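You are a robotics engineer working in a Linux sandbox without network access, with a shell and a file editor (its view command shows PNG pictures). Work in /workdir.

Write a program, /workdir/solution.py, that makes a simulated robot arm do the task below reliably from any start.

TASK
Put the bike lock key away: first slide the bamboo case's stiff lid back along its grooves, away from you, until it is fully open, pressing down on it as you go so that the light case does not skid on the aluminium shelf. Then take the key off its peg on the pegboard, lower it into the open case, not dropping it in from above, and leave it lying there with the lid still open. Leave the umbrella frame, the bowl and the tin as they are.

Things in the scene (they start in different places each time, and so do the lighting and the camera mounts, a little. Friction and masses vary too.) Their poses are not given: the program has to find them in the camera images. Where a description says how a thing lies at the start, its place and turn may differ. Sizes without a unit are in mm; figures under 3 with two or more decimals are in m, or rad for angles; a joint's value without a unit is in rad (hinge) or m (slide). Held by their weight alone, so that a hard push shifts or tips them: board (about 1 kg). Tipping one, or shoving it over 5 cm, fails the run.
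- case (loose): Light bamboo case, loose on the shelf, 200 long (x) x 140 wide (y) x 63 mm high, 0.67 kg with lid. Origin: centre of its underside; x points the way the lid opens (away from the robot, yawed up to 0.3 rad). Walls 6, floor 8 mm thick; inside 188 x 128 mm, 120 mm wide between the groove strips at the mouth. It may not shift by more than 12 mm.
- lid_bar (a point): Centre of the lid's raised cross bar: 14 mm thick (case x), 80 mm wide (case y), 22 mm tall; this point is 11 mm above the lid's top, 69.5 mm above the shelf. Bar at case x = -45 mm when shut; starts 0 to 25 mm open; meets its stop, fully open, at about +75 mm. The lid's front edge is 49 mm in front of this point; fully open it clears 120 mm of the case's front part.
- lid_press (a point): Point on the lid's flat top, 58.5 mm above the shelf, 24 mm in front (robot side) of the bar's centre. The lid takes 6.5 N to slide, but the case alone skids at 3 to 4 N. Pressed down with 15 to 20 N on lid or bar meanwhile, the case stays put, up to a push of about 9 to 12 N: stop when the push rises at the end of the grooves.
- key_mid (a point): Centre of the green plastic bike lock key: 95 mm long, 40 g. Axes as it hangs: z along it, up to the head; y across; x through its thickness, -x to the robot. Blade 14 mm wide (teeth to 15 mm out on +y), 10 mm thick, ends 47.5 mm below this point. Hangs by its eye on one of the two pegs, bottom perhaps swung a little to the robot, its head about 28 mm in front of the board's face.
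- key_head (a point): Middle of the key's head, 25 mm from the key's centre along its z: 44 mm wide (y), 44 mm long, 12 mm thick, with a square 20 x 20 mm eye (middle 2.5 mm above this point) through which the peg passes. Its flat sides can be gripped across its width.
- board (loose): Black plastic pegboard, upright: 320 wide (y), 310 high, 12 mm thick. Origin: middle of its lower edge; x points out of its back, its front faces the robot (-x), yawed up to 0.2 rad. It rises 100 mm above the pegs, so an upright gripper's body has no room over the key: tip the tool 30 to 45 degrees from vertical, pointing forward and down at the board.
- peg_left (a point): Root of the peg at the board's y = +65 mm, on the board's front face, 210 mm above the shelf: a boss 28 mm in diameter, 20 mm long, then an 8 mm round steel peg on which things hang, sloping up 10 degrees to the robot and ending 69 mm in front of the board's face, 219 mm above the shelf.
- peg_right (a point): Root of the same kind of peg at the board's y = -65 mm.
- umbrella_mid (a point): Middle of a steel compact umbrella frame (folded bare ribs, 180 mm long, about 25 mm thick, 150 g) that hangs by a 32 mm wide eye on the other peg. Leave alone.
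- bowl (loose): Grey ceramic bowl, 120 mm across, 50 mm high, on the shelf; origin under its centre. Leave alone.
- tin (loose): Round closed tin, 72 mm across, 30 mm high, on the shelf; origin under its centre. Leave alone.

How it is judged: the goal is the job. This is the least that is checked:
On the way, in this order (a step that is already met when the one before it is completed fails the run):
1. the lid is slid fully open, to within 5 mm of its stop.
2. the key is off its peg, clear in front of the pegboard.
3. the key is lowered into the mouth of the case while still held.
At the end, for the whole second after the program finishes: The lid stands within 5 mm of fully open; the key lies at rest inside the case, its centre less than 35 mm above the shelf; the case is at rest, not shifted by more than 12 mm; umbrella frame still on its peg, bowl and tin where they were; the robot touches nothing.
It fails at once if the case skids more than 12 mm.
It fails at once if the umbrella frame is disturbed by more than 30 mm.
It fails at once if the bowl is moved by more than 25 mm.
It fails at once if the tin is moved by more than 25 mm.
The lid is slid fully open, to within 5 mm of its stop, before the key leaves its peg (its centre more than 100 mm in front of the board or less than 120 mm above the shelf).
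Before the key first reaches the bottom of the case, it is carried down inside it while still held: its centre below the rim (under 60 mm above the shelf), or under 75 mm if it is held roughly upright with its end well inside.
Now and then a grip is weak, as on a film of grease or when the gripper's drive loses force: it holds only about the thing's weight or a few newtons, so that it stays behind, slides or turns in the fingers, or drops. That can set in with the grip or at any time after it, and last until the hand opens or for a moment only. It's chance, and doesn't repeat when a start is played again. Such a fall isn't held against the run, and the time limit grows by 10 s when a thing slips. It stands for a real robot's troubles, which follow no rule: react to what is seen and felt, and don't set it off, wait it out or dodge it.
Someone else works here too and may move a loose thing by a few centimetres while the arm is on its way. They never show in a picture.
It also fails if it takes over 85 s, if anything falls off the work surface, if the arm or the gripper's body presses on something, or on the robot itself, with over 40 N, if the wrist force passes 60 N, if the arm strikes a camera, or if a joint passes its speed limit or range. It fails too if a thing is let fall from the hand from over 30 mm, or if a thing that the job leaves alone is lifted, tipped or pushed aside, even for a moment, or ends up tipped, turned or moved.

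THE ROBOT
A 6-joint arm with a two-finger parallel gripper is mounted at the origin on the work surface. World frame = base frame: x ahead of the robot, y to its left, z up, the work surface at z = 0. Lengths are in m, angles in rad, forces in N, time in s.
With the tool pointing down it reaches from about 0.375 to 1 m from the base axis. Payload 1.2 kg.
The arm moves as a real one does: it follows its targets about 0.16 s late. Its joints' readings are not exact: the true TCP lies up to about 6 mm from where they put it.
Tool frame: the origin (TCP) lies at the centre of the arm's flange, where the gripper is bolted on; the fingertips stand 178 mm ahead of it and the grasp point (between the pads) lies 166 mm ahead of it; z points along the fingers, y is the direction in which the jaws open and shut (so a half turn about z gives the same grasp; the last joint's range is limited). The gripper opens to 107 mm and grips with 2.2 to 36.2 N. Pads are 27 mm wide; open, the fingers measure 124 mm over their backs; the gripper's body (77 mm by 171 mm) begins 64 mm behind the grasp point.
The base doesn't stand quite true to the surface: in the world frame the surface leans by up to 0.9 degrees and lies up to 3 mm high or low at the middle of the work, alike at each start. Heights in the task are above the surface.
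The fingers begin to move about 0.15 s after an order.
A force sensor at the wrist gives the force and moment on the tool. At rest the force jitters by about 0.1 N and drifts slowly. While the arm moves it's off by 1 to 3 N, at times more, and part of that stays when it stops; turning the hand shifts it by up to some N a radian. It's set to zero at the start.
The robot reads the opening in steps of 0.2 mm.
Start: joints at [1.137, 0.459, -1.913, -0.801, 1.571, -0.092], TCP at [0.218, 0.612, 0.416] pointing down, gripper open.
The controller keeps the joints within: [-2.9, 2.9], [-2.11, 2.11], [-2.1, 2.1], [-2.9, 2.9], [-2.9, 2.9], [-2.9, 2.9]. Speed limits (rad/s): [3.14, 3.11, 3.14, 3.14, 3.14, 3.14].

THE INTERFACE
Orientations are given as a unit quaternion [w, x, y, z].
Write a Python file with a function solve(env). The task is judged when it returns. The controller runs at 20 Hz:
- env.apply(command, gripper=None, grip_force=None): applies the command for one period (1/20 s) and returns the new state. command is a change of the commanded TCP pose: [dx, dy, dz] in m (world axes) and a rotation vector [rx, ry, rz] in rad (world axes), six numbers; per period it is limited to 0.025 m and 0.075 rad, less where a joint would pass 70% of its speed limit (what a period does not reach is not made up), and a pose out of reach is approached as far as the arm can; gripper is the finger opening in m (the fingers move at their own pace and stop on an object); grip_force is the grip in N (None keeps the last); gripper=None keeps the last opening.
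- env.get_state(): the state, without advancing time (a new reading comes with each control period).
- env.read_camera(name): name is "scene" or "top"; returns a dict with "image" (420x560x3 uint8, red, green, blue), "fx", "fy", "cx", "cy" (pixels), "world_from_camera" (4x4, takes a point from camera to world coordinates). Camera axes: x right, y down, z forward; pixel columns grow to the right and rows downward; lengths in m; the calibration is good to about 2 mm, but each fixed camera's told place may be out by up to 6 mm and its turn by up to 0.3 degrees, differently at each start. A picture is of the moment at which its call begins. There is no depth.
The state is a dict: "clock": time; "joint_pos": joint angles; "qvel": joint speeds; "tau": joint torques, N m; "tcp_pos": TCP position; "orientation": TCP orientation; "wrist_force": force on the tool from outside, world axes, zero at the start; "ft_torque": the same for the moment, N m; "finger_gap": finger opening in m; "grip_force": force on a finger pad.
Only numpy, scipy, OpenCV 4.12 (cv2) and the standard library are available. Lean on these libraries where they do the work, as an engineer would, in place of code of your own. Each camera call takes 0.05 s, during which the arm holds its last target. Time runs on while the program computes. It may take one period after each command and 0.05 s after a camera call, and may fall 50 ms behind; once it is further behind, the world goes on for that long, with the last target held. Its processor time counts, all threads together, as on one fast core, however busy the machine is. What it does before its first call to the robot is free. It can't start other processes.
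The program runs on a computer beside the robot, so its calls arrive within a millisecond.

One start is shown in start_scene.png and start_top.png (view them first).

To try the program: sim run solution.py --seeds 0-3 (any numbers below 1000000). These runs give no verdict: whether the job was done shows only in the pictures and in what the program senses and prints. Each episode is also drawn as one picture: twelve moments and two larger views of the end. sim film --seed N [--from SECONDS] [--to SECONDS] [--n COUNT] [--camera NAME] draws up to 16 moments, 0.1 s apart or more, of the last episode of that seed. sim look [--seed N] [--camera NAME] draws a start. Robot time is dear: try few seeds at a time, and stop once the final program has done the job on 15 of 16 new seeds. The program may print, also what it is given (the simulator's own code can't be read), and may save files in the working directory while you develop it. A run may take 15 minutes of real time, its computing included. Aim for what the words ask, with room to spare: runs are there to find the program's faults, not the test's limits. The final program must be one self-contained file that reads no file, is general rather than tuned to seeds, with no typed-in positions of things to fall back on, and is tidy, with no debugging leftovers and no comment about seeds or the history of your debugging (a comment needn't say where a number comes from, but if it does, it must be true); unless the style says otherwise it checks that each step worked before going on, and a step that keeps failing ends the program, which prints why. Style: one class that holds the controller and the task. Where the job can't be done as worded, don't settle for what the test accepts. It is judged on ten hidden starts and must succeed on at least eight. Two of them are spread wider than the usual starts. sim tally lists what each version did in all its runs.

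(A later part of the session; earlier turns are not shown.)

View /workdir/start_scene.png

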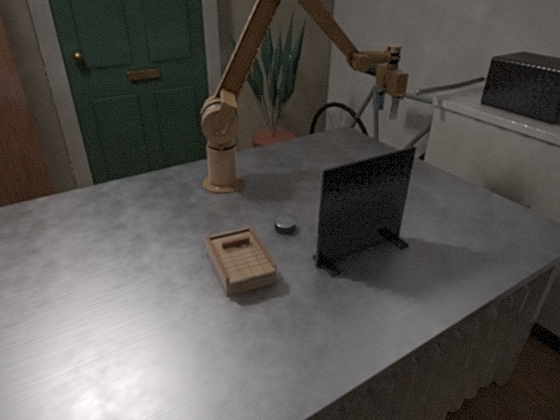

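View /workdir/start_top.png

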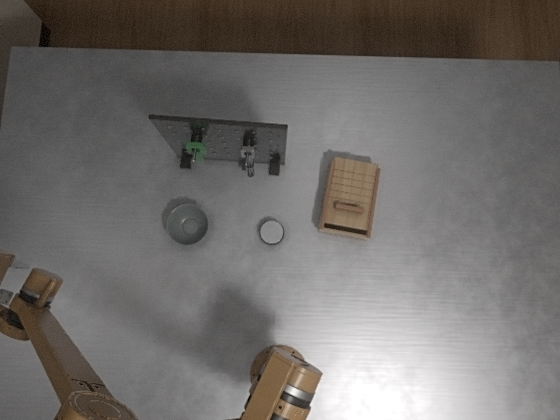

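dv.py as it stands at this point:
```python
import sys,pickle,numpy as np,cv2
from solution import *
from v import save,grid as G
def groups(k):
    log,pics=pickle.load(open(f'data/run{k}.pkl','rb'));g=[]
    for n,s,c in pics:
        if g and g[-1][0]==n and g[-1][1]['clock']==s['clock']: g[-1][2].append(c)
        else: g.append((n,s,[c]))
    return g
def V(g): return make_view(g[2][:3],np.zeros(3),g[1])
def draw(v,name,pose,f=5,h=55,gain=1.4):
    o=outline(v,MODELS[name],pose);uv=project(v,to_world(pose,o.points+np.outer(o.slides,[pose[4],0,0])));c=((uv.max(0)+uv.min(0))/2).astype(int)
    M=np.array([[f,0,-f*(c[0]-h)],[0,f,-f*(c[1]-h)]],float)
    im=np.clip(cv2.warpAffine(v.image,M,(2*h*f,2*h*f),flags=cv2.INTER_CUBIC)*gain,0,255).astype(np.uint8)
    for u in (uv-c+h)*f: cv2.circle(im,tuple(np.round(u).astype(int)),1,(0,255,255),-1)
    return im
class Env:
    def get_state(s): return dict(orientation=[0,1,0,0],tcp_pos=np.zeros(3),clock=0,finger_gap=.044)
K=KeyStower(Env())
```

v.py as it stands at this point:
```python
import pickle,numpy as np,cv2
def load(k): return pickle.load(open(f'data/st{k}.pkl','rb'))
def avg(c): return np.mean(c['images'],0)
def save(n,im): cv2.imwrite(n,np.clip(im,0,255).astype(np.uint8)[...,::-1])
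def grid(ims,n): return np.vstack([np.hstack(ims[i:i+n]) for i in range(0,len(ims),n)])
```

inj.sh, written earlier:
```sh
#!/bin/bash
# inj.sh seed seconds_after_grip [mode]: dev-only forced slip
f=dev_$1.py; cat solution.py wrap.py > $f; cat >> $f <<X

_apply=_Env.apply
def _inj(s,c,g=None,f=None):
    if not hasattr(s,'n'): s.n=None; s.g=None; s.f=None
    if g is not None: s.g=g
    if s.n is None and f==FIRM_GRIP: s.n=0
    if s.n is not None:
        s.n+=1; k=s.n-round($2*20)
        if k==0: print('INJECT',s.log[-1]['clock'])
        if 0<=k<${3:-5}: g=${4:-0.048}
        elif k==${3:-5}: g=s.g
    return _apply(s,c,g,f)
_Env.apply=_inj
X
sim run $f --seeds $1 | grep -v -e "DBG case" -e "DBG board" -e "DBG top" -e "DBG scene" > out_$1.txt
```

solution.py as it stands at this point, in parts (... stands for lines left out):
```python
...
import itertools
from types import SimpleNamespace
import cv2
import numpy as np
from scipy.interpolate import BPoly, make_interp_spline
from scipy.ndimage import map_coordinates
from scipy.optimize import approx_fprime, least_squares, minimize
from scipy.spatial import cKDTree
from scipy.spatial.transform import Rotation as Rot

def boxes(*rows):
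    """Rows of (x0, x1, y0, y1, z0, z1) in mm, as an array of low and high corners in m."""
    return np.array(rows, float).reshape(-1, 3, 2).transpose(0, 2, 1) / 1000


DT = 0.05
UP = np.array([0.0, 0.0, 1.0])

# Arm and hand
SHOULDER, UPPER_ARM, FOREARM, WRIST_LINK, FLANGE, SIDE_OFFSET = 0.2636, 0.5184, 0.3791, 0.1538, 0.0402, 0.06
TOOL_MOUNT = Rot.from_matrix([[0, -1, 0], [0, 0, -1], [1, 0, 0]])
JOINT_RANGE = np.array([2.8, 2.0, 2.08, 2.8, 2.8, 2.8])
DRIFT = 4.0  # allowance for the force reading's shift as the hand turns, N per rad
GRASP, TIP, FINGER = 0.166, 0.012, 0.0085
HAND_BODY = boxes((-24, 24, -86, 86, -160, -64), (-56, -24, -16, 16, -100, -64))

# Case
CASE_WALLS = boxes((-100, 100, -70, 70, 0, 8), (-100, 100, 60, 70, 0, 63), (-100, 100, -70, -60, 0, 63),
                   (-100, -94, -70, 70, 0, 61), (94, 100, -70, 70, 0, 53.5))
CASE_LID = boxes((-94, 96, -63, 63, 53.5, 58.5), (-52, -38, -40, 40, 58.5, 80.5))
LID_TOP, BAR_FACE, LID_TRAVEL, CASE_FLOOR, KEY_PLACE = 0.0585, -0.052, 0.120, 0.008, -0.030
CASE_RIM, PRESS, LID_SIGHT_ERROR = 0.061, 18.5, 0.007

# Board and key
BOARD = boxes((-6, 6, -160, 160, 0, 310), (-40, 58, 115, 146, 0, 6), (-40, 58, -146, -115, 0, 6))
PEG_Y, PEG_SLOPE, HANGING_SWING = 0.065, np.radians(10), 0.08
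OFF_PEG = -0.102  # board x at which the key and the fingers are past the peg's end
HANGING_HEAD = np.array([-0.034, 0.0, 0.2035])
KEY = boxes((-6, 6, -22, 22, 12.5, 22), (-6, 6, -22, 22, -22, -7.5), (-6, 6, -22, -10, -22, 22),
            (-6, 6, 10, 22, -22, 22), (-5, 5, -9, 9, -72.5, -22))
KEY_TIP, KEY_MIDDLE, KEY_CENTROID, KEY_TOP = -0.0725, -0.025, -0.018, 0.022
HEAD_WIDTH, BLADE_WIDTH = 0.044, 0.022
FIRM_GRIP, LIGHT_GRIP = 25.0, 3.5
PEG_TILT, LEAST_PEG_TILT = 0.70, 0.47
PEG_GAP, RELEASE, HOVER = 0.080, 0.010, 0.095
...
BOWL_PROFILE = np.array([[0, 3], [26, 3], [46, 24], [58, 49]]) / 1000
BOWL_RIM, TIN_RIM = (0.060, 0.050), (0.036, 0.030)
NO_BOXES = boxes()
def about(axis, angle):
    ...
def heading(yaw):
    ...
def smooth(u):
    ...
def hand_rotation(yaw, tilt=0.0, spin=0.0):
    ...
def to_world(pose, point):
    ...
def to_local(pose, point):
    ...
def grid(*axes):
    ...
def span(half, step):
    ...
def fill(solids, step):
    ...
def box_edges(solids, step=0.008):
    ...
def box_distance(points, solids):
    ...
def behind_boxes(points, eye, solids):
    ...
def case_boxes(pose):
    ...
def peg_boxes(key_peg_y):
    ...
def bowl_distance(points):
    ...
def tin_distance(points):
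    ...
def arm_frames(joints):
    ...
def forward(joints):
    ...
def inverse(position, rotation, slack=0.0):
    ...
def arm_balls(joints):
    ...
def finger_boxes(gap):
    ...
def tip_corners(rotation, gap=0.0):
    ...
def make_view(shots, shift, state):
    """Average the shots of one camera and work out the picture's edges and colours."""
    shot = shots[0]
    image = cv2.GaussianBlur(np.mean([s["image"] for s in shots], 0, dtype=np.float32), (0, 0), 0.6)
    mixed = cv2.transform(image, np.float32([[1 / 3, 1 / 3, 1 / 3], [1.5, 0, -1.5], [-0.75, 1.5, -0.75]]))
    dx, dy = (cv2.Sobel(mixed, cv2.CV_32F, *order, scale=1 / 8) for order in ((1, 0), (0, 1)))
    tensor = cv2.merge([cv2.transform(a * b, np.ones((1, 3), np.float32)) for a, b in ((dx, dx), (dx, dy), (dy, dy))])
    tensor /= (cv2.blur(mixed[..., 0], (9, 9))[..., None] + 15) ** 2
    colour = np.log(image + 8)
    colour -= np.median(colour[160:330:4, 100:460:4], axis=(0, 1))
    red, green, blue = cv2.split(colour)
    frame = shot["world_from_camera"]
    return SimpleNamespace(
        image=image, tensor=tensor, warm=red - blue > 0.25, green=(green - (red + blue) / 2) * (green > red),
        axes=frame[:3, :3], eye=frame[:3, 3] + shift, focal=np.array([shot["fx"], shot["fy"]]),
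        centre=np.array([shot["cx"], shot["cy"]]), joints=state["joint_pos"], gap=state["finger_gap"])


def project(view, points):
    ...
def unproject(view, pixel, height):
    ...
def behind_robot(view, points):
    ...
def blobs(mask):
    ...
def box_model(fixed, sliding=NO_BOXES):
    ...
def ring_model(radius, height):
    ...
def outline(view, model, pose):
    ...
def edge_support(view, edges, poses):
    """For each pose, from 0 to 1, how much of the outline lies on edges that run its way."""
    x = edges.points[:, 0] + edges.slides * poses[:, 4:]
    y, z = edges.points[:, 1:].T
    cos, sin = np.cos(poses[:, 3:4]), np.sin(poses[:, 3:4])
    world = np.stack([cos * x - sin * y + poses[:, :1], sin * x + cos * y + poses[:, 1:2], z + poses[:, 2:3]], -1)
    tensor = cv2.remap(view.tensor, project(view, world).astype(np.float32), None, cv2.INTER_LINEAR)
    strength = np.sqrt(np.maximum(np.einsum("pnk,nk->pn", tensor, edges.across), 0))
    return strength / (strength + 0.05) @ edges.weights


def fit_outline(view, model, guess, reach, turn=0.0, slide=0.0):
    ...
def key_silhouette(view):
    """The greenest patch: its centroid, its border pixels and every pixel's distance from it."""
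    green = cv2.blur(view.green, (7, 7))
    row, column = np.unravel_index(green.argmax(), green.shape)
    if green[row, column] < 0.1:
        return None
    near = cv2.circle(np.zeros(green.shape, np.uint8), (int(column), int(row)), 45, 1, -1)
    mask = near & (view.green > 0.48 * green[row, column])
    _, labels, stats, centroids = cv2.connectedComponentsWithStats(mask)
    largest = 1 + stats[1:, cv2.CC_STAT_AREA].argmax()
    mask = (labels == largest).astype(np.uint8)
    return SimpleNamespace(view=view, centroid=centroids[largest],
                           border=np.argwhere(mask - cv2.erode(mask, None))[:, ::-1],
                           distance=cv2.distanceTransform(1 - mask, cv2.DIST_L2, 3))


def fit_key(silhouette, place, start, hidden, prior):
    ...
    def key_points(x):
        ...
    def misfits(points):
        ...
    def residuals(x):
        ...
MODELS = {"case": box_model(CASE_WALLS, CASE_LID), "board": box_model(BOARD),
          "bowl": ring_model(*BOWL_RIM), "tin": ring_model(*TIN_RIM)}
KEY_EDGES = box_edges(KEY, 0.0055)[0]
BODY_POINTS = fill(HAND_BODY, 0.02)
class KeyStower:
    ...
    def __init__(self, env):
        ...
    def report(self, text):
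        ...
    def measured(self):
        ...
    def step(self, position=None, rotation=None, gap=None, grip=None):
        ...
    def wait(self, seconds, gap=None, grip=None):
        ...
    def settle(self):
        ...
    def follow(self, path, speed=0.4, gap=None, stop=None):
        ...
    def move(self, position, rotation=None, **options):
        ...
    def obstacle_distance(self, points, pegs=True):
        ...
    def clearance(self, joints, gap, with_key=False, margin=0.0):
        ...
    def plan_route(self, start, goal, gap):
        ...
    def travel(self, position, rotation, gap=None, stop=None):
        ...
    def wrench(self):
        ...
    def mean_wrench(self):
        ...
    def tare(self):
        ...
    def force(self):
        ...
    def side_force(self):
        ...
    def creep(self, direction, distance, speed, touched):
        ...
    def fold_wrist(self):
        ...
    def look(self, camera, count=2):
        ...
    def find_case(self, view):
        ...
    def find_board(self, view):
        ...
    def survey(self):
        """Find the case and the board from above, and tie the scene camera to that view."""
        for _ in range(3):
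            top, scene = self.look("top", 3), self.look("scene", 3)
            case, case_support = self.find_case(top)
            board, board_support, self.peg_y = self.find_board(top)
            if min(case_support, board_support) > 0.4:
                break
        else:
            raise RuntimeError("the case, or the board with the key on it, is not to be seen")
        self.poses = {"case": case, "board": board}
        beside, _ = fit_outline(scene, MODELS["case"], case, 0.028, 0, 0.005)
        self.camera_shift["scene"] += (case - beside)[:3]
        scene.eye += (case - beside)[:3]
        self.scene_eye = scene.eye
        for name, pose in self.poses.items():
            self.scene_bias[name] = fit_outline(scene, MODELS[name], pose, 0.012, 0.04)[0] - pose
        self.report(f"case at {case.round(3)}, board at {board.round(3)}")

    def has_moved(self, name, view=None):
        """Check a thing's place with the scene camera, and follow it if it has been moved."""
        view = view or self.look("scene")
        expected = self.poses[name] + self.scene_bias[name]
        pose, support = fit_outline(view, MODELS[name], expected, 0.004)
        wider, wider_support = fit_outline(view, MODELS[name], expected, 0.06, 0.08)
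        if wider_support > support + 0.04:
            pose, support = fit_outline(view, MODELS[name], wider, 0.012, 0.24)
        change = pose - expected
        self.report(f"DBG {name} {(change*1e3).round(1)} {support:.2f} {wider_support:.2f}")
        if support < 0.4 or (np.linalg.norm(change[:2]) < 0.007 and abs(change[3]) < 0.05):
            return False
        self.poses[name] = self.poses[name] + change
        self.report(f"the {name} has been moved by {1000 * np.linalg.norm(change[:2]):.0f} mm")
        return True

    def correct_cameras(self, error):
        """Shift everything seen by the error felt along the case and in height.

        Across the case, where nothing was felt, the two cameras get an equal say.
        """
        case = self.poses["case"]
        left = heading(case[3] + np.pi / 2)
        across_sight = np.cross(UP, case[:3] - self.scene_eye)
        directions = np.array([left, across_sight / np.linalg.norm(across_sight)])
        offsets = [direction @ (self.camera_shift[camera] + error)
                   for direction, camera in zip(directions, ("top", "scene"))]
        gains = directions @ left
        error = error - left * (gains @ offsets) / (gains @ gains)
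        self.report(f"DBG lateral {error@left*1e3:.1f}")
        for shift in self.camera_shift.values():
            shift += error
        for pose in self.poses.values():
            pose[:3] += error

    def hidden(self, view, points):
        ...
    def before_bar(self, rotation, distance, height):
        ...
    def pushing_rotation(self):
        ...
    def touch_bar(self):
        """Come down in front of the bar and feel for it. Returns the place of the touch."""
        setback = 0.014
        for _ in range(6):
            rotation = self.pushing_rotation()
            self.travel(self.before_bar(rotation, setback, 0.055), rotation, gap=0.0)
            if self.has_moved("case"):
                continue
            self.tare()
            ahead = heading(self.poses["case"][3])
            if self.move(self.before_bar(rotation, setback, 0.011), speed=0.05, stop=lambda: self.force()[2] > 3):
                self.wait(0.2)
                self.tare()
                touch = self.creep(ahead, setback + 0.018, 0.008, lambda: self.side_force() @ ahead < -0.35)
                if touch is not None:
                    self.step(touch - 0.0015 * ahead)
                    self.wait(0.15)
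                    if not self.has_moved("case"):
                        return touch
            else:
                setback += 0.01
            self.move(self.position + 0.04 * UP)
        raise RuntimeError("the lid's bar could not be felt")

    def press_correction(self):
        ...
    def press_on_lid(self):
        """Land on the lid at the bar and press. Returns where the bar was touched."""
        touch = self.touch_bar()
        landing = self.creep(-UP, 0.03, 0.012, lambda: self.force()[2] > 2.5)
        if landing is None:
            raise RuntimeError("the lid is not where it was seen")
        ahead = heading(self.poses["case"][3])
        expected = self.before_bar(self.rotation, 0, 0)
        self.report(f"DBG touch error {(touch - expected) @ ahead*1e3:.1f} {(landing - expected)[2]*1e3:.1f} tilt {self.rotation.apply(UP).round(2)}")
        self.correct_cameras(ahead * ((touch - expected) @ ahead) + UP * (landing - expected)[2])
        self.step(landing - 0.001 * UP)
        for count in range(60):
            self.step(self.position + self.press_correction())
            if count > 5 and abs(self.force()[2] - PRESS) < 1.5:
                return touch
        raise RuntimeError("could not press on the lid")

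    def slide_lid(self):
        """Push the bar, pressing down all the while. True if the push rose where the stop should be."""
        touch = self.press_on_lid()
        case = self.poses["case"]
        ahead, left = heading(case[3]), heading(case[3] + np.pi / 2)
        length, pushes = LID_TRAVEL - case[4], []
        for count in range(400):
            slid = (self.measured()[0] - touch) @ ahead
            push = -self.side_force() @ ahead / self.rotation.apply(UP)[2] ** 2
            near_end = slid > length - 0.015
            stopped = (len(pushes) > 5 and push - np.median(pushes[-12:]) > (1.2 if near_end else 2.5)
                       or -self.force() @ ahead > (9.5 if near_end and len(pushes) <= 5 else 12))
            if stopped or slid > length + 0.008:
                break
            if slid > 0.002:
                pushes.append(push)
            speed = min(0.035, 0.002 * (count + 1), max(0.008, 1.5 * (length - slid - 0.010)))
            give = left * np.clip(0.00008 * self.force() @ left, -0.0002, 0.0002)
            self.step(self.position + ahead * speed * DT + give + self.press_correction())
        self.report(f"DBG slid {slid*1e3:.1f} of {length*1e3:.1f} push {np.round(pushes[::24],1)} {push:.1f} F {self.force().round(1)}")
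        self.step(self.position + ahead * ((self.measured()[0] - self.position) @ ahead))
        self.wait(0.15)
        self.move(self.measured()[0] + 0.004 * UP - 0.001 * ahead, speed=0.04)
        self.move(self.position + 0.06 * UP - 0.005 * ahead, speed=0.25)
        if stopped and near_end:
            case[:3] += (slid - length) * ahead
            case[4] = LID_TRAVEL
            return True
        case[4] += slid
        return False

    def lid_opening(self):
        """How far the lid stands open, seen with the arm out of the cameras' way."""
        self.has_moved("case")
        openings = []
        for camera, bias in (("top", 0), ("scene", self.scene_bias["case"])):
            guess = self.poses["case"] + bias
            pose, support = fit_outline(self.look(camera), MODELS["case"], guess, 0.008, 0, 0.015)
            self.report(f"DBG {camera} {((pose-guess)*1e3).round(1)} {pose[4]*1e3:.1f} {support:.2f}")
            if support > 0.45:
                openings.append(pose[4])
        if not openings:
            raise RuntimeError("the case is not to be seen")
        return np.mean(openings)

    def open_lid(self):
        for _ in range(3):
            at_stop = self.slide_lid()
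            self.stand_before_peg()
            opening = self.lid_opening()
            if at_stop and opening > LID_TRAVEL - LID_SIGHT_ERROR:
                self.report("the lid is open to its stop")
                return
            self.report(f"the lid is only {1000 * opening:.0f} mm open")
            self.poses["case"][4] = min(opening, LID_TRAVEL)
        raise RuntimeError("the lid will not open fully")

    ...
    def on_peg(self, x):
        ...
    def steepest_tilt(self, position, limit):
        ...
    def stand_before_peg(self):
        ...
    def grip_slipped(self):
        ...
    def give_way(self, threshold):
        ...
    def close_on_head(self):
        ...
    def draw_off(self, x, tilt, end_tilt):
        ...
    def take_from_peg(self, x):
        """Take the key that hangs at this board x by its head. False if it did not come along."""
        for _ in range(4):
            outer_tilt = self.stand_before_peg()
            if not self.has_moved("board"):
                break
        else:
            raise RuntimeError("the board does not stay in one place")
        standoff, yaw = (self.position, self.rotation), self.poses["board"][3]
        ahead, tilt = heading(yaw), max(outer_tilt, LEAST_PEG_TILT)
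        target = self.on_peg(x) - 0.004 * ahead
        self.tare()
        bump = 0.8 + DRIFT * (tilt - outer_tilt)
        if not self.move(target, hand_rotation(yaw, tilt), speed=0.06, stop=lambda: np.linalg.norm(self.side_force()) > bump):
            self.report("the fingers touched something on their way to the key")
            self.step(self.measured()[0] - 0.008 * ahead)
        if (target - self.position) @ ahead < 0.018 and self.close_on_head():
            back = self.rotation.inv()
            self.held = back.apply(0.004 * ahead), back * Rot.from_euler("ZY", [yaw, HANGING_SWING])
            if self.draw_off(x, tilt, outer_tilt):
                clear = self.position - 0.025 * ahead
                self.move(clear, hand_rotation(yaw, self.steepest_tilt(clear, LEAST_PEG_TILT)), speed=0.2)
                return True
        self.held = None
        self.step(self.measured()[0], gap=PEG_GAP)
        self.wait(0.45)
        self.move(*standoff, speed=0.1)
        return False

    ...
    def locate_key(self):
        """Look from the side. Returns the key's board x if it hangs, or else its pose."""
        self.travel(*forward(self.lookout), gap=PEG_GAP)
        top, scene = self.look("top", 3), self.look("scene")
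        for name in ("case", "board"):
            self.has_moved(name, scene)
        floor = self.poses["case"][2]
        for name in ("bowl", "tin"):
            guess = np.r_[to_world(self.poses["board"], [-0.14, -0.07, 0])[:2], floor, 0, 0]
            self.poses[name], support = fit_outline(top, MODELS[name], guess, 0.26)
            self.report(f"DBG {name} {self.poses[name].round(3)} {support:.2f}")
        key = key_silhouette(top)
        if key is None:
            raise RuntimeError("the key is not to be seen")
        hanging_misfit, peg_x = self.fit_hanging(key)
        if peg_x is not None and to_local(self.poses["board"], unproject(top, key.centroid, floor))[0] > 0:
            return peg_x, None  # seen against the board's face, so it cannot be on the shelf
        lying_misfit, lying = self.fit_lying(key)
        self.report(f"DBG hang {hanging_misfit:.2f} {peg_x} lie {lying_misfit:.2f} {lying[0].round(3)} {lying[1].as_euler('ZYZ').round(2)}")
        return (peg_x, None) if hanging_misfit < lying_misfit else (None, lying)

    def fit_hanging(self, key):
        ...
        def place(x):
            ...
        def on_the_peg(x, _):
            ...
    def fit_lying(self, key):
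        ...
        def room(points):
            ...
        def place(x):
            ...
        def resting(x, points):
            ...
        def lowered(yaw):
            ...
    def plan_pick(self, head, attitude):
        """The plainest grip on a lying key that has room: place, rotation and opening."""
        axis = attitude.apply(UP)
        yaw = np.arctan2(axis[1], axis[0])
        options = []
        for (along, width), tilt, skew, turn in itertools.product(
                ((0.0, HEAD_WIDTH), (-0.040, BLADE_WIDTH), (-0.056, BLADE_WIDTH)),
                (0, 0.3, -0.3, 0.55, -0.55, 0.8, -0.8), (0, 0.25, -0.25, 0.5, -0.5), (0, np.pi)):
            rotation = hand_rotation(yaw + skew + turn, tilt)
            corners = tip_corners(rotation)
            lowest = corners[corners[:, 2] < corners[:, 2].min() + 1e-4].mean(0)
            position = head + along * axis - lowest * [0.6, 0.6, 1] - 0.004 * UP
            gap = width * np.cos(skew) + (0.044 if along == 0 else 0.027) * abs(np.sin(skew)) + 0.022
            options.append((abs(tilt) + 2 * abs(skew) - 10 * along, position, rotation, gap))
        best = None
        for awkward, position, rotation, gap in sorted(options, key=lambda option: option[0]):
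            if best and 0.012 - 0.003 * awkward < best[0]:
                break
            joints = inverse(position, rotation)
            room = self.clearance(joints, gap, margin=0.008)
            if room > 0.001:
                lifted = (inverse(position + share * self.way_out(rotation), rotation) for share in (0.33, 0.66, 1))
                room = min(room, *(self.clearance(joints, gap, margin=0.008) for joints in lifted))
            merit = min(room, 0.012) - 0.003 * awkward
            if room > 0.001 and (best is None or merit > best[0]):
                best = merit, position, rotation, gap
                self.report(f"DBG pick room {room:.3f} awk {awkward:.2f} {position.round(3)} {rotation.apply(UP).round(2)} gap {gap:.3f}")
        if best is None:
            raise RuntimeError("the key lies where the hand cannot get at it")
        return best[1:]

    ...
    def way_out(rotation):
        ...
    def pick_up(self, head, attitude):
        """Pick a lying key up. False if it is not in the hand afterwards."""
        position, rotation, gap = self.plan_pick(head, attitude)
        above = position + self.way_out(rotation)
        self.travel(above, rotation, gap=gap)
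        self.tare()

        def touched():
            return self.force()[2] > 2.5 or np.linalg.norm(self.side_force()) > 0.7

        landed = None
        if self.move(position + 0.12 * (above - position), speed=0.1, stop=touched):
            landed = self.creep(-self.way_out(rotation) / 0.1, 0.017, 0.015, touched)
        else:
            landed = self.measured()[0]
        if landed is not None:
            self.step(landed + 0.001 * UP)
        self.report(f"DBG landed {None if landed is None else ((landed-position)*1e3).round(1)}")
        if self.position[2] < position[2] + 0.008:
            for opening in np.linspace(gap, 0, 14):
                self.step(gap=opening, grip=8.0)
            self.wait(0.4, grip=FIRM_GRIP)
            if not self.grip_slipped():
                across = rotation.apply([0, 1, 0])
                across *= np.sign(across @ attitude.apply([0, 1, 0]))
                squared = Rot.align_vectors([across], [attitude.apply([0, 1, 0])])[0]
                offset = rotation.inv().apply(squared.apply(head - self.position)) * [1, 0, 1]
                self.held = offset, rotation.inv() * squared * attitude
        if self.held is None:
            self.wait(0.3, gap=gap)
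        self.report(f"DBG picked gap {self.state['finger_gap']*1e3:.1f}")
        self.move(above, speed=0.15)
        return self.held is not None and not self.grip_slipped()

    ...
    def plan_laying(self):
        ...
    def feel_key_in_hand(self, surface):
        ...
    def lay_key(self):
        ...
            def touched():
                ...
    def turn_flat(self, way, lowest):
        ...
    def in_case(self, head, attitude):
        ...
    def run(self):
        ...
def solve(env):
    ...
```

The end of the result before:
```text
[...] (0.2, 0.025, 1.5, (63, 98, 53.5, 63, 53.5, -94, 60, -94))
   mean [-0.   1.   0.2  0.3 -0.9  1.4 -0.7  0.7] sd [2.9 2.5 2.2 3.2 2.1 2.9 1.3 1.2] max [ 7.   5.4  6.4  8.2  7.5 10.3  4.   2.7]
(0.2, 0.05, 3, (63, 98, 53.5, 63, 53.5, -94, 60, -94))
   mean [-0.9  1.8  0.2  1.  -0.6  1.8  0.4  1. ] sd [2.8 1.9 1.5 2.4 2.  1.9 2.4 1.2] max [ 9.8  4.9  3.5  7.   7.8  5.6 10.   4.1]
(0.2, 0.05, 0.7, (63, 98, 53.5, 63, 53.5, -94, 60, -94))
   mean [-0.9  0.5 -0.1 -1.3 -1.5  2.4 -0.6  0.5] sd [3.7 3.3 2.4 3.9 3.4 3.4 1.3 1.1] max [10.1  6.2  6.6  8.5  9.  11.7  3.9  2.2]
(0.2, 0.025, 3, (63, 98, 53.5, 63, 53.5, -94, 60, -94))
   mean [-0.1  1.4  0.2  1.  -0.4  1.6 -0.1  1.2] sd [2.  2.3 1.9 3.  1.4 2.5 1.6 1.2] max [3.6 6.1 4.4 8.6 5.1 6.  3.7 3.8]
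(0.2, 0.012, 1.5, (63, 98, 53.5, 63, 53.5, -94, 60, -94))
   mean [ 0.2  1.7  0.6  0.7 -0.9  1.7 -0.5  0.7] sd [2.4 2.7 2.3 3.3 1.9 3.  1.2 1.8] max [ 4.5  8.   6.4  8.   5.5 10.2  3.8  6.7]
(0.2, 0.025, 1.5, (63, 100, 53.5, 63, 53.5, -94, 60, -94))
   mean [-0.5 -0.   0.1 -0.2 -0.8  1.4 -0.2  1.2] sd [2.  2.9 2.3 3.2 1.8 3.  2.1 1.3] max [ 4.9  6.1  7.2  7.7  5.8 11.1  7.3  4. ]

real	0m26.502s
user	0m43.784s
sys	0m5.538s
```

```bash
cd /workdir; python3 - <<'E'
exec(open('ed.py').read())
rep("(-100, -94, -70, 70, 0, 61)","(-100, -94, -70, 70, 0, 63)")
rep("(-94, 96, -63","(-94, 98, -63")
rep("CASE_RIM, PRESS, LID_SIGHT_ERROR = 0.061","CASE_RIM, PRESS, LID_SIGHT_ERROR = 0.063")
rep('''image = cv2.GaussianBlur(np.mean([s["image"] for s in shots], 0, dtype=np.float32), (0, 0), 0.6)''','''image = np.mean([s["image"] for s in shots], 0, dtype=np.float32)''')
rep("[1.5, 0, -1.5], [-0.75, 1.5, -0.75]","[3, 0, -3], [-1.5, 3, -1.5]")
rep("strength + 0.05","strength + 0.03")
rep("colour = np.log(image + 8)","colour = np.log(cv2.GaussianBlur(image, (0, 0), 0.6) + 8)")
between("    green = cv2.blur(view.green, (7, 7))","    _, labels, stats",'''    green = view.green - cv2.blur(view.green, (61, 61))
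    _, peak, _, where = cv2.minMaxLoc(cv2.blur(green, (7, 7)))
    if peak < 0.03:
        return None
    mask = cv2.circle(np.zeros(green.shape, np.uint8), where, 45, 1, -1) & (green > 0.46 * peak)
''')
rep("np.linalg.norm(change[:2]) < 0.007 and abs(change[3]) < 0.05","np.linalg.norm(change[:2]) < 0.010 and abs(change[3]) < 0.06")
done()
E
cat > t6.py <<'E'
from dv import *
from v import load
import time
from multiprocessing import Pool
np.set_printoptions(precision=1,suppress=True,linewidth=200)
def one(k):
    rng=np.random.default_rng(k);g=groups(k);K=KeyStower(Env());out=[];K.report=lambda t:0
    K.look=lambda cam,count=2:make_view((g[0] if cam=='top' else g[1])[2][:3],K.camera_shift[cam],g[0][1])
    K.survey();t=K.look('top');gr=t.green-cv2.blur(t.green,(61,61));b=cv2.blur(gr,(7,7));pk=b.max();c=key_silhouette(t).centroid.astype(int);b[c[1]-30:c[1]+30,c[0]-30:c[0]+30]=0
    s=f"{k} sup {K.find_case(t)[1]:.2f} {K.find_board(t)[1]:.2f} peak {pk:.2f} next {b.max():.2f} key {to_local(K.poses['board'],unproject(t,key_silhouette(t).centroid,.2035))[:2]*1e3}"
    for name,gs in(('board',[x for x in g if x[0]=='scene' and x[1]['clock']>22][:1]),('case',[x for x in g if x[0]=='scene' and 6<x[1]['clock']<18])):
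      for x in gs:
        v=make_view(x[2][:2],K.camera_shift['scene'],x[1]);p0=K.poses[name].copy();e=p0+K.scene_bias[name]
        q,su=fit_outline(v,MODELS[name],e,.004);s+=f" | {name} {su:.2f} {np.linalg.norm((q-e)[:2])*1e3:.1f} moved {K.has_moved(name,v)*1} rec"
        for i in range(4):
            a=rng.uniform(0,6.3);K.poses[name]=p0+np.r_[rng.uniform(.015,.055)*heading(a),rng.uniform(-.15,.15),0];K.has_moved(name,v);s+=f" {np.linalg.norm((K.poses[name]-p0)[:2])*1e3:.0f}"
        K.poses[name]=p0
    return s
with Pool(4) as P:
    for s in P.map(one,range(1,28)):print(s)
E
python3 t6.py
```

```text
1 sup 0.81 0.76 peak 0.35 next 0.02 key [-35.5 -67.3] | board 0.82 0.1 moved 0 rec 1 2 1 1 | case 0.79 0.8 moved 0 rec 1 0 1 1
2 sup 0.83 0.83 peak 0.29 next 0.01 key [-35.6 -66.9] | board 0.68 0.6 moved 0 rec 0 1 1 1 | case 0.77 1.1 moved 0 rec 1 0 3 1 | case 0.76 1.1 moved 0 rec 1 1 0 0
3 sup 0.81 0.81 peak 0.32 next 0.03 key [-37.4  60.5] | board 0.68 2.7 moved 0 rec 3 3 3 3 | case 0.78 2.1 moved 0 rec 2 0 2 2 | case 0.75 0.3 moved 0 rec 2 3 3 2
4 sup 0.83 0.77 peak 0.28 next 0.02 key [-28.7 -63. ] | board 0.75 1.7 moved 0 rec 2 2 4 2 | case 0.84 0.5 moved 0 rec 0 0 0 1 | case 0.82 1.4 moved 0 rec 1 2 1 0
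5 sup 0.82 0.76 peak 0.34 next 0.01 key [-37.7  62. ] | board 0.83 1.7 moved 0 rec 2 2 3 2 | case 0.79 0.8 moved 0 rec 1 1 1 1 | case 0.79 2.5 moved 0 rec 2 2 2 2
6 sup 0.78 0.80 peak 0.24 next 0.01 key [-36.4  63.3] | board 0.68 0.4 moved 0 rec 2 0 1 1 | case 0.79 1.2 moved 0 rec 1 0 1 1 | case 0.76 1.3 moved 0 rec 2 2 1 2
7 sup 0.82 0.81 peak 0.29 next 0.01 key [-36.1  62.1] | board 0.69 1.9 moved 0 rec 2 2 3 3 | case 0.75 1.4 moved 0 rec 1 1 1 1 | case 0.72 1.0 moved 0 rec 1 2 1 3
8 sup 0.78 0.76 peak 0.33 next 0.01 key [-37.6  63.4] | board 0.82 0.4 moved 0 rec 0 0 0 0 | case 0.80 0.1 moved 0 rec 1 1 0 0 | case 0.79 0.4 moved 0 rec 0 0 0 1
9 sup 0.84 0.87 peak 0.26 next 0.01 key [-36.6  64.6] | board 0.67 0.8 moved 0 rec 1 1 1 1 | case 0.76 0.6 moved 0 rec 0 1 0 1 | case 0.75 0.7 moved 0 rec 1 2 1 0
10 sup 0.80 0.67 peak 0.32 next 0.02 key [-38.5 -64.1] | board 0.86 0.6 moved 0 rec 1 1 1 1 | case 0.75 2.2 moved 0 rec 2 3 0 2 | case 0.74 1.1 moved 0 rec 1 0 1 1
11 sup 0.80 0.75 peak 0.27 next 0.01 key [-35.6 -66.1] | board 0.74 0.3 moved 0 rec 0 1 0 0 | case 0.77 1.2 moved 0 rec 1 1 2 1 | case 0.74 0.6 moved 0 rec 1 0 0 1
12 sup 0.82 0.80 peak 0.30 next 0.02 key [-34.7 -64. ] | board 0.68 5.9 moved 0 rec 6 7 5 3 | case 0.81 0.7 moved 0 rec 1 1 0 0 | case 0.79 0.6 moved 0 rec 0 0 0 0
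13 sup 0.84 0.82 peak 0.29 next 0.01 key [-28.6 -64.9] | case 0.79 1.4 moved 0 rec 1 1 2 2 | case 0.80 1.5 moved 0 rec 2 1 2 2
14 sup 0.78 0.77 peak 0.24 next 0.01 key [-29.1 -62.4] | board 0.78 0.5 moved 0 rec 1 1 1 1 | case 0.80 0.9 moved 0 rec 1 1 1 1 | case 0.79 0.9 moved 0 rec 0 1 1 1
15 sup 0.82 0.80 peak 0.30 next 0.02 key [-34.7 -64. ] | board 0.67 4.8 moved 0 rec 5 3 6 6 | case 0.81 0.4 moved 0 rec 0 0 0 0 | case 0.79 0.1 moved 0 rec 0 0 0 1
16 sup 0.84 0.82 peak 0.29 next 0.01 key [-28.6 -64.9] | board 0.66 0.7 moved 0 rec 1 1 1 6 | case 0.79 1.4 moved 0 rec 1 1 2 1 | case 0.80 1.5 moved 0 rec 1 1 1 2
17 sup 0.84 0.79 peak 0.31 next 0.02 key [-29.5 -64.7] | board 0.57 0.4 moved 0 rec 1 4 0 1 | case 0.75 1.0 moved 0 rec 1 1 1 1 | case 0.73 0.4 moved 0 rec 0 1 1 1
18 sup 0.79 0.80 peak 0.06 next 0.01 key [-41.3 -64.8]
19 sup 0.82 0.86 peak 0.28 next 0.02 key [-34.7 -66.8] | board 0.69 0.6 moved 0 rec 1 1 1 1 | case 0.73 0.3 moved 0 rec 1 1 1 0 | case 0.72 0.7 moved 0 rec 1 1 0 1
20 sup 0.84 0.82 peak 0.31 next 0.02 key [-35.   60.3] | board 0.69 1.7 moved 0 rec 2 2 2 2 | case 0.78 0.3 moved 0 rec 1 0 0 0 | case 0.76 0.1 moved 0 rec 0 0 0 0
21 sup 0.76 0.82 peak 0.30 next 0.01 key [-36.3  62.1] | board 0.72 4.9 moved 0 rec 4 5 3 3 | case 0.80 0.2 moved 0 rec 1 1 0 1 | case 0.77 0.3 moved 0 rec 0 1 1 0
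22 sup 0.81 0.83 peak 0.19 next 0.01 key [-32.5  64.7] | board 0.67 2.4 moved 0 rec 5 3 6 9 | case 0.77 1.6 moved 0 rec 2 3 3 2 | case 0.75 0.3 moved 0 rec 4 4 3 4
23 sup 0.82 0.83 peak 0.26 next 0.02 key [-36.1  64.9] | board 0.64 0.8 moved 0 rec 1 12 1 1 | case 0.76 1.5 moved 0 rec 2 1 1 0 | case 0.75 1.0 moved 0 rec 1 1 2 2
24 sup 0.79 0.73 peak 0.22 next 0.01 key [-34.1 -63.1] | board 0.66 0.9 moved 0 rec 11 11 1 7 | case 0.77 0.6 moved 0 rec 1 1 1 1 | case 0.78 0.3 moved 0 rec 0 0 0 0
25 sup 0.79 0.77 peak 0.30 next 0.02 key [-31.5 -64.7] | board 0.72 4.1 moved 0 rec 4 4 4 4 | case 0.81 1.7 moved 0 rec 1 1 1 2 | case 0.79 1.9 moved 0 rec 2 2 2 2
26 sup 0.79 0.79 peak 0.29 next 0.02 key [-27.8 -62.2] | board 0.69 0.4 moved 0 rec 0 0 2 2 | case 0.69 0.1 moved 0 rec 0 0 0 0 | case 0.69 0.3 moved 0 rec 0 2 0 1
27 sup 0.79 0.82 peak 0.26 next 0.02 key [-28.5  63.1] | board 0.74 1.3 moved 0 rec 3 3 3 0 | case 0.76 0.1 moved 0 rec 0 1 2 0 | case 0.75 2.8 moved 0 rec 1 1 2 3
```

```bash
cd /workdir; python3 - <<'E'
exec(open('ed.py').read())
rep('''        """Land on the lid at the bar and press. Returns where the bar was touched."""''','''        """Land on the lid just in front of the bar and build up the pressure."""''')
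rep('''< 1.5:
                return touch
''','''< 1.5:
                return
''')
rep('''        touch = self.press_on_lid()
        case = self.poses["case"]
''','''        self.press_on_lid()
        start, case = self.measured()[0], self.poses["case"]
''')
rep("slid = (self.measured()[0] - touch) @ ahead","slid = (self.measured()[0] - start) @ ahead")
rep("if slid > 0.002:","if slid > 0.003:")
rep('''            at_stop = self.slide_lid()
            self.stand_before_peg()
''','''            at_stop = self.slide_lid()
            if self.has_moved("board"):
                self.look_over()
            self.stand_before_peg()
''')
rep('''            if not self.has_moved("board"):
                break
        else:''','''            if not self.has_moved("board"):
                break
            self.look_over()
        else:''')
rep('''    def correct_cameras''','''    def look_over(self):
        """Take the arm out of the way and measure the board again. Returns the view from above."""
        self.travel(*forward(self.lookout), gap=PEG_GAP)
        top, scene = self.look("top", 3), self.look("scene")
        for name in ("case", "board"):
            self.has_moved(name, scene)
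        board, support = fit_outline(top, MODELS["board"], self.poses["board"], 0.016, 0.08)
        if support > SEEN:
            self.poses["board"] = board
            self.scene_bias["board"] = fit_outline(scene, MODELS["board"], board, 0.012, 0.04)[0] - board
        return top

    def correct_cameras''')
between('''        self.travel(*forward(self.lookout), gap=PEG_GAP)
        top, scene = self.look("top", 3), self.look("scene")
        for name in ("case", "board"):
            self.has_moved(name, scene)
        floor''','''        hanging_misfit, peg_x = self.fit''','''        top, floor = self.look_over(), self.poses["case"][2]
        key = key_silhouette(top)
        if key is None:
            raise RuntimeError("the key is not to be seen")
        spot = unproject(top, key.centroid, floor)
        for name in ("bowl", "tin"):
            pose, support = fit_outline(top, MODELS[name], np.r_[spot, 0, 0], 0.26)
            self.report(f"DBG {name} {pose.round(3)} {support:.2f}")
            if support > SEEN:
                self.poses[name] = pose
''')
rep('''to_local(self.poses["board"], unproject(top, key.centroid, floor))[0] > 0''','''to_local(self.poses["board"], spot)[0] > 0''')
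rep('"""Look from the side. Returns the key\'s board x if it hangs, or else its pose."""','"""Returns (board x, None) for a key that hangs, or (None, pose) for one that lies."""')
rep("min(case_support, board_support) > 0.4","min(case_support, board_support) > SEEN")
rep("if support < 0.4 or","if support < SEEN or")
rep("if support > 0.45:","if support > SEEN:")
rep("UP = np.array([0.0, 0.0, 1.0])\n","UP = np.array([0.0, 0.0, 1.0])\nSEEN = 0.5  # edge support from which an outline counts as found\n")
rep('''        for (along, width), tilt, skew, turn in itertools.product(
                ((0.0, HEAD_WIDTH), (-0.040, BLADE_WIDTH), (-0.056, BLADE_WIDTH)),
                (0, 0.3, -0.3, 0.55, -0.55, 0.8, -0.8), (0, 0.25, -0.25, 0.5, -0.5), (0, np.pi)):
''','''        for (along, width), tilt, skew, turn, spare in itertools.product(
                ((0.0, HEAD_WIDTH), (-0.040, BLADE_WIDTH), (-0.056, BLADE_WIDTH)),
                (0, 0.3, -0.3, 0.5, -0.5, 0.7, -0.7, 0.9, -0.9), (0, 0.25, -0.25, 0.5, -0.5), (0, np.pi),
                (0.032, 0.018)):
''')
rep("abs(np.sin(skew)) + 0.022","abs(np.sin(skew)) + spare")
rep("abs(tilt) + 2 * abs(skew) - 10 * along,","abs(tilt) + 2 * abs(skew) - 10 * along + 50 * (0.032 - spare),")
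rep("self.step(landed + 0.001 * UP)","self.step(landed + 0.0015 * UP)")
done()
E
python3 mc.py | tail -1; ./inj.sh 12 2.6; ./inj.sh 1 2.8;  ./inj.sh 21 6.0; ./inj.sh 6 4.9; cat out_{12,1,21,6}.txt | grep -v -e lateral -e touch -e slid | cut -c1-150
```

```text
Counter({'ok': 80, 'pick': 17, 'route in': 1})
seed 12: stopped at 85.00 s: out of time (85.0 s, 4.0 s of it while the program computed)
  peaks (forces smoothed over 0.04 s; joint_speed as a share of its limit): {'wrist_N': 41.08, 'joint_speed': 0.43}
  printed:
      5.0 s  case at [ 0.465 -0.226  0.    -0.195  0.011], board at [0.525 0.163 0.    0.153 0.   ]
     27.0 s  the lid is open to its stop
     31.7 s  DBG width 44.3 side [0.05 0.14 0.06] F [-0.1  0.4 -0. ] grip 25.0 y -66.2
     33.8 s  DBG off peg, peak 0.42 tilts 0.66 0.66
    INJECT 34.1833
     35.3 s  the key is not in the hand
     37.9 s  DBG bowl [ 0.364  0.182 -0.002 -0.004  0.   ] 0.71
     37.9 s  DBG tin [ 0.421 -0.01  -0.002  0.006  0.   ] 0.80
     37.9 s  DBG hang 0.66 -0.08538551991122287 lie 0.32 [0.494 0.098 0.004] [0.52 1.58 0.01]
     37.9 s  DBG pick room 0.001 awk 1.56 [0.448 0.071 0.017] [ 0.46  0.13 -0.88] gap 0.060
     37.9 s  DBG pick room 0.015 awk 1.60 [0.46  0.079 0.018] [ 0.46  0.45 -0.76] gap 0.060
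     44.2 s  DBG landed [ 0.5  0.7 -3.6]
     45.4 s  DBG picked gap 13.4
     51.3 s  DBG contact early -2.3 final [-21.7   4.3 -36.2] F [-1.3 -0.   3.4] [-1.19  0.22 -0.  ]
     52.7 s  DBG flat [ 0.8 -0.2  3.9] F [ 7.1 -3.8 27.5] gap 1.0
     57.9 s  DBG bowl [ 0.416 -0.232 -0.002  0.037  0.   ] 0.75
     57.9 s  DBG tin [ 0.421 -0.009 -0.002  0.003  0.   ] 0.80
     57.9 s  DBG hang inf None lie 0.22 [ 0.45  -0.22   0.037] [-0.25  1.61  0.08]
     57.9 s  DBG pick room 0.003 awk 0.50 [ 0.45  -0.22   0.045] [ 0. -0. -1.] gap 0.086
     57.9 s  DBG pick room 0.006 awk 1.70 [ 0.45  -0.22   0.045] [ 0. -0. -1.] gap 0.078
     65.2 s  DBG landed None
     66.5 s  DBG picked gap 23.3
     67.7 s  the key is not in the hand
     71.1 s  DBG bowl [ 0.418 -0.231 -0.002  0.003  0.   ] 0.74
     71.1 s  DBG tin [ 0.421 -0.009 -0.002  0.002  0.   ] 0.80
     71.1 s  DBG hang inf None lie 0.23 [ 0.45  -0.219  0.041] [-0.26  1.54  0.08]
     71.1 s  DBG pick room 0.003 awk 0.50 [ 0.45  -0.219  0.049] [ 0. -0. -1.] gap 0.086
     78.3 s  DBG landed None
     79.7 s  DBG picked gap 23.3
     80.8 s  the key is not in the hand
     84.3 s  DBG bowl [ 0.416 -0.232 -0.002  0.006  0.   ] 0.74
     84.3 s  DBG tin [ 0.421 -0.009 -0.002  0.032  0.   ] 0.80
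     84.3 s  DBG hang inf None lie 0.25 [ 0.453 -0.223  0.023] [-0.21  1.47  0.31]
    Stopped: the key keeps getting away
    log 28
seed 12 drawn, picture: /workdir/pics/film_43_12.png
1 run
seed 1: ran (38.44 s, 1.99 s of it while the program computed)
  peaks (forces smoothed over 0.04 s; joint_speed as a share of its limit): {'wrist_N': 23.0, 'joint_speed': 0.37}
  printed:
      5.0 s  case at [ 0.46  -0.257  0.     0.275  0.006], board at [0.554 0.183 0.    0.009 0.   ]
     25.5 s  the lid is open to its stop
     30.4 s  DBG width 44.1 side [-0.25  0.08 -0.21] F [-0.3  0.  -0.6] grip 25.0 y 63.4
     32.6 s  DBG off peg, peak 0.44 tilts 0.70 0.70
    INJECT 33.15
     34.3 s  the key is not in the hand
     36.2 s  DBG bowl [ 0.429  0.227 -0.001  0.008  0.   ] 0.79
     36.2 s  DBG tin [ 0.409 -0.011 -0.001  0.019  0.   ] 0.82
     36.2 s  DBG hang inf None lie 0.25 [0.473 0.217 0.016] [-0.06  1.62 -0.14]
    Stopped: the key lies where the hand cannot get at it
    log 29
seed 1 drawn, picture: /workdir/pics/film_44_1.png
1 run
seed 21: ran (83.6 s, 4.05 s of it while the program computed)
  peaks (forces smoothed over 0.04 s; joint_speed as a share of its limit): {'wrist_N': 23.03, 'joint_speed': 0.37}
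  printed:
      5.0 s  case at [ 0.498 -0.275  0.    -0.249  0.016], board at [0.666 0.247 0.    0.177 0.   ]
     24.6 s  the lid is open to its stop
     29.6 s  DBG width 43.9 side [0.45 0.04 0.38] F [ 0.5 -0.1  0.5] grip 25.0 y -66.6
     31.8 s  DBG off peg, peak 0.41 tilts 0.70 0.70
    INJECT 35.7167
     36.4 s  DBG contact early 9.9 final [ 23.5  -6.  -44.1] F [-0.1  0.2  0.7] [-0.    0.04 -0.  ]
     37.1 s  the key is not in the hand
     40.6 s  DBG bowl [ 0.431 -0.28  -0.002  0.033  0.   ] 0.76
     40.6 s  DBG tin [ 0.411 -0.3   -0.002  0.025  0.   ] 0.67
     40.6 s  DBG hang inf None lie 0.20 [ 0.466 -0.268  0.041] [-0.44  1.72  0.07]
     40.6 s  DBG pick room 0.004 awk 0.00 [ 0.466 -0.268  0.049] [ 0. -0. -1.] gap 0.076
     40.6 s  DBG pick room 0.006 awk 0.50 [ 0.466 -0.268  0.049] [ 0. -0. -1.] gap 0.086
     48.0 s  DBG landed None
     49.4 s  DBG picked gap 23.3
     50.5 s  the key is not in the hand
     54.1 s  DBG bowl [ 0.429 -0.279 -0.002 -0.003  0.   ] 0.76
     54.1 s  DBG tin [ 0.412 -0.3   -0.002  0.019  0.   ] 0.68
     54.1 s  DBG hang inf None lie 0.21 [ 0.467 -0.27   0.034] [-0.42  1.65  0.26]
     54.1 s  DBG pick room 0.003 awk 0.30 [ 0.462 -0.268  0.046] [-0.27  0.12 -0.96] gap 0.076
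     61.8 s  DBG landed None
     63.2 s  DBG picked gap 23.3
     64.3 s  the key is not in the hand
     68.2 s  DBG bowl [ 0.43  -0.279 -0.002  0.032  0.   ] 0.76
     68.2 s  DBG tin [ 0.41  -0.299 -0.002 -0.004  0.   ] 0.67
     68.2 s  DBG hang inf None lie 0.19 [ 0.465 -0.266  0.044] [-0.43  1.74  0.12]
     68.2 s  DBG pick room 0.006 awk 0.00 [ 0.465 -0.266  0.052] [ 0. -0. -1.] gap 0.076
     68.2 s  DBG pick room 0.011 awk 1.70 [ 0.465 -0.266  0.052] [ 0. -0. -1.] gap 0.078
     75.5 s  DBG landed None
     76.8 s  DBG picked gap 23.3
     78.0 s  the key is not in the hand
     81.5 s  DBG bowl [ 0.43  -0.28  -0.002  0.031  0.   ] 0.76
     81.5 s  DBG tin [ 0.411 -0.299 -0.002  0.008  0.   ] 0.67
     81.5 s  DBG hang inf None lie 0.18 [ 0.466 -0.267  0.041] [-0.44  1.73  0.08]
    Stopped: the key keeps getting away
    log 30
seed 21 drawn, picture: /workdir/pics/film_45_21.png
1 run
seed 6: ran (81.06 s, 4.21 s of it while the program computed)
  peaks (forces smoothed over 0.04 s; joint_speed as a share of its limit): {'wrist_N': 22.94, 'joint_speed': 0.37}
  printed:
      5.0 s  case at [ 0.51  -0.271  0.    -0.065  0.022], board at [0.649 0.203 0.    0.068 0.   ]
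     25.0 s  the lid is open to its stop
     29.6 s  DBG width 43.9 side [0.04 0.02 0.03] F [-0.2 -0.1 -0.4] grip 25.0 y 65.0
     31.8 s  DBG off peg, peak 0.38 tilts 0.70 0.70
    INJECT 34.4167
     35.3 s  DBG contact early 88.8 final [ 24.2  -1.6 -44.1] F [-0.3 -0.5  0.2] [-0.03 -0.09  0.  ]
     35.6 s  the key is not in the hand
     39.2 s  DBG bowl [ 0.673 -0.281 -0.002  0.016  0.   ] 0.64
     39.2 s  DBG tin [ 0.488 -0.293 -0.002  0.012  0.   ] 0.65
     39.2 s  DBG hang inf None lie 0.29 [ 0.497 -0.282  0.034] [-0.34  1.58  0.02]
     39.2 s  DBG pick room 0.002 awk 0.40 [ 0.46  -0.268  0.042] [ 0. -0. -1.] gap 0.054
     39.2 s  DBG pick room 0.004 awk 0.56 [ 0.444 -0.263  0.042] [ 0. -0. -1.] gap 0.054
     39.2 s  DBG pick room 0.005 awk 0.70 [ 0.465 -0.27   0.045] [ 0.28 -0.1  -0.96] gap 0.054
     39.2 s  DBG pick room 0.008 awk 0.86 [ 0.45  -0.265  0.046] [ 0.28 -0.1  -0.96] gap 0.054
     46.6 s  DBG landed None
     48.0 s  DBG picked gap 23.3
     49.1 s  the key is not in the hand
     52.5 s  DBG bowl [ 0.475 -0.26  -0.002  0.023  0.   ] 0.65
     52.5 s  DBG tin [ 0.485 -0.293 -0.002  0.016  0.   ] 0.64
     52.5 s  DBG hang inf None lie 0.28 [ 0.497 -0.282  0.034] [-0.36  1.61  0.01]
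     52.5 s  DBG pick room 0.002 awk 1.40 [ 0.465 -0.27   0.047] [ 0.28 -0.11 -0.96] gap 0.040
     59.8 s  DBG landed None
     61.2 s  DBG picked gap 23.3
     62.3 s  the key is not in the hand
     65.8 s  DBG bowl [ 0.475 -0.261 -0.002  0.011  0.   ] 0.65
     65.8 s  DBG tin [ 0.484 -0.292 -0.002  0.094  0.   ] 0.66
     65.8 s  DBG hang inf None lie 0.23 [ 0.495 -0.28   0.036] [-0.35  1.64  0.11]
     65.8 s  DBG pick room 0.005 awk 1.40 [ 0.463 -0.269  0.051] [ 0.28 -0.1  -0.96] gap 0.040
     73.0 s  DBG landed None
     74.4 s  DBG picked gap 23.3
     75.5 s  the key is not in the hand
     79.0 s  DBG bowl [ 0.475 -0.261 -0.002  0.006  0.   ] 0.65
     79.0 s  DBG tin [ 0.484 -0.294 -0.002  0.044  0.   ] 0.66
     79.0 s  DBG hang inf None lie 0.23 [ 0.495 -0.28   0.036] [-0.35  1.64  0.1 ]
    Stopped: the key keeps getting away
    log 31
seed 6 drawn, picture: /workdir/pics/film_46_6.png
1 run
```

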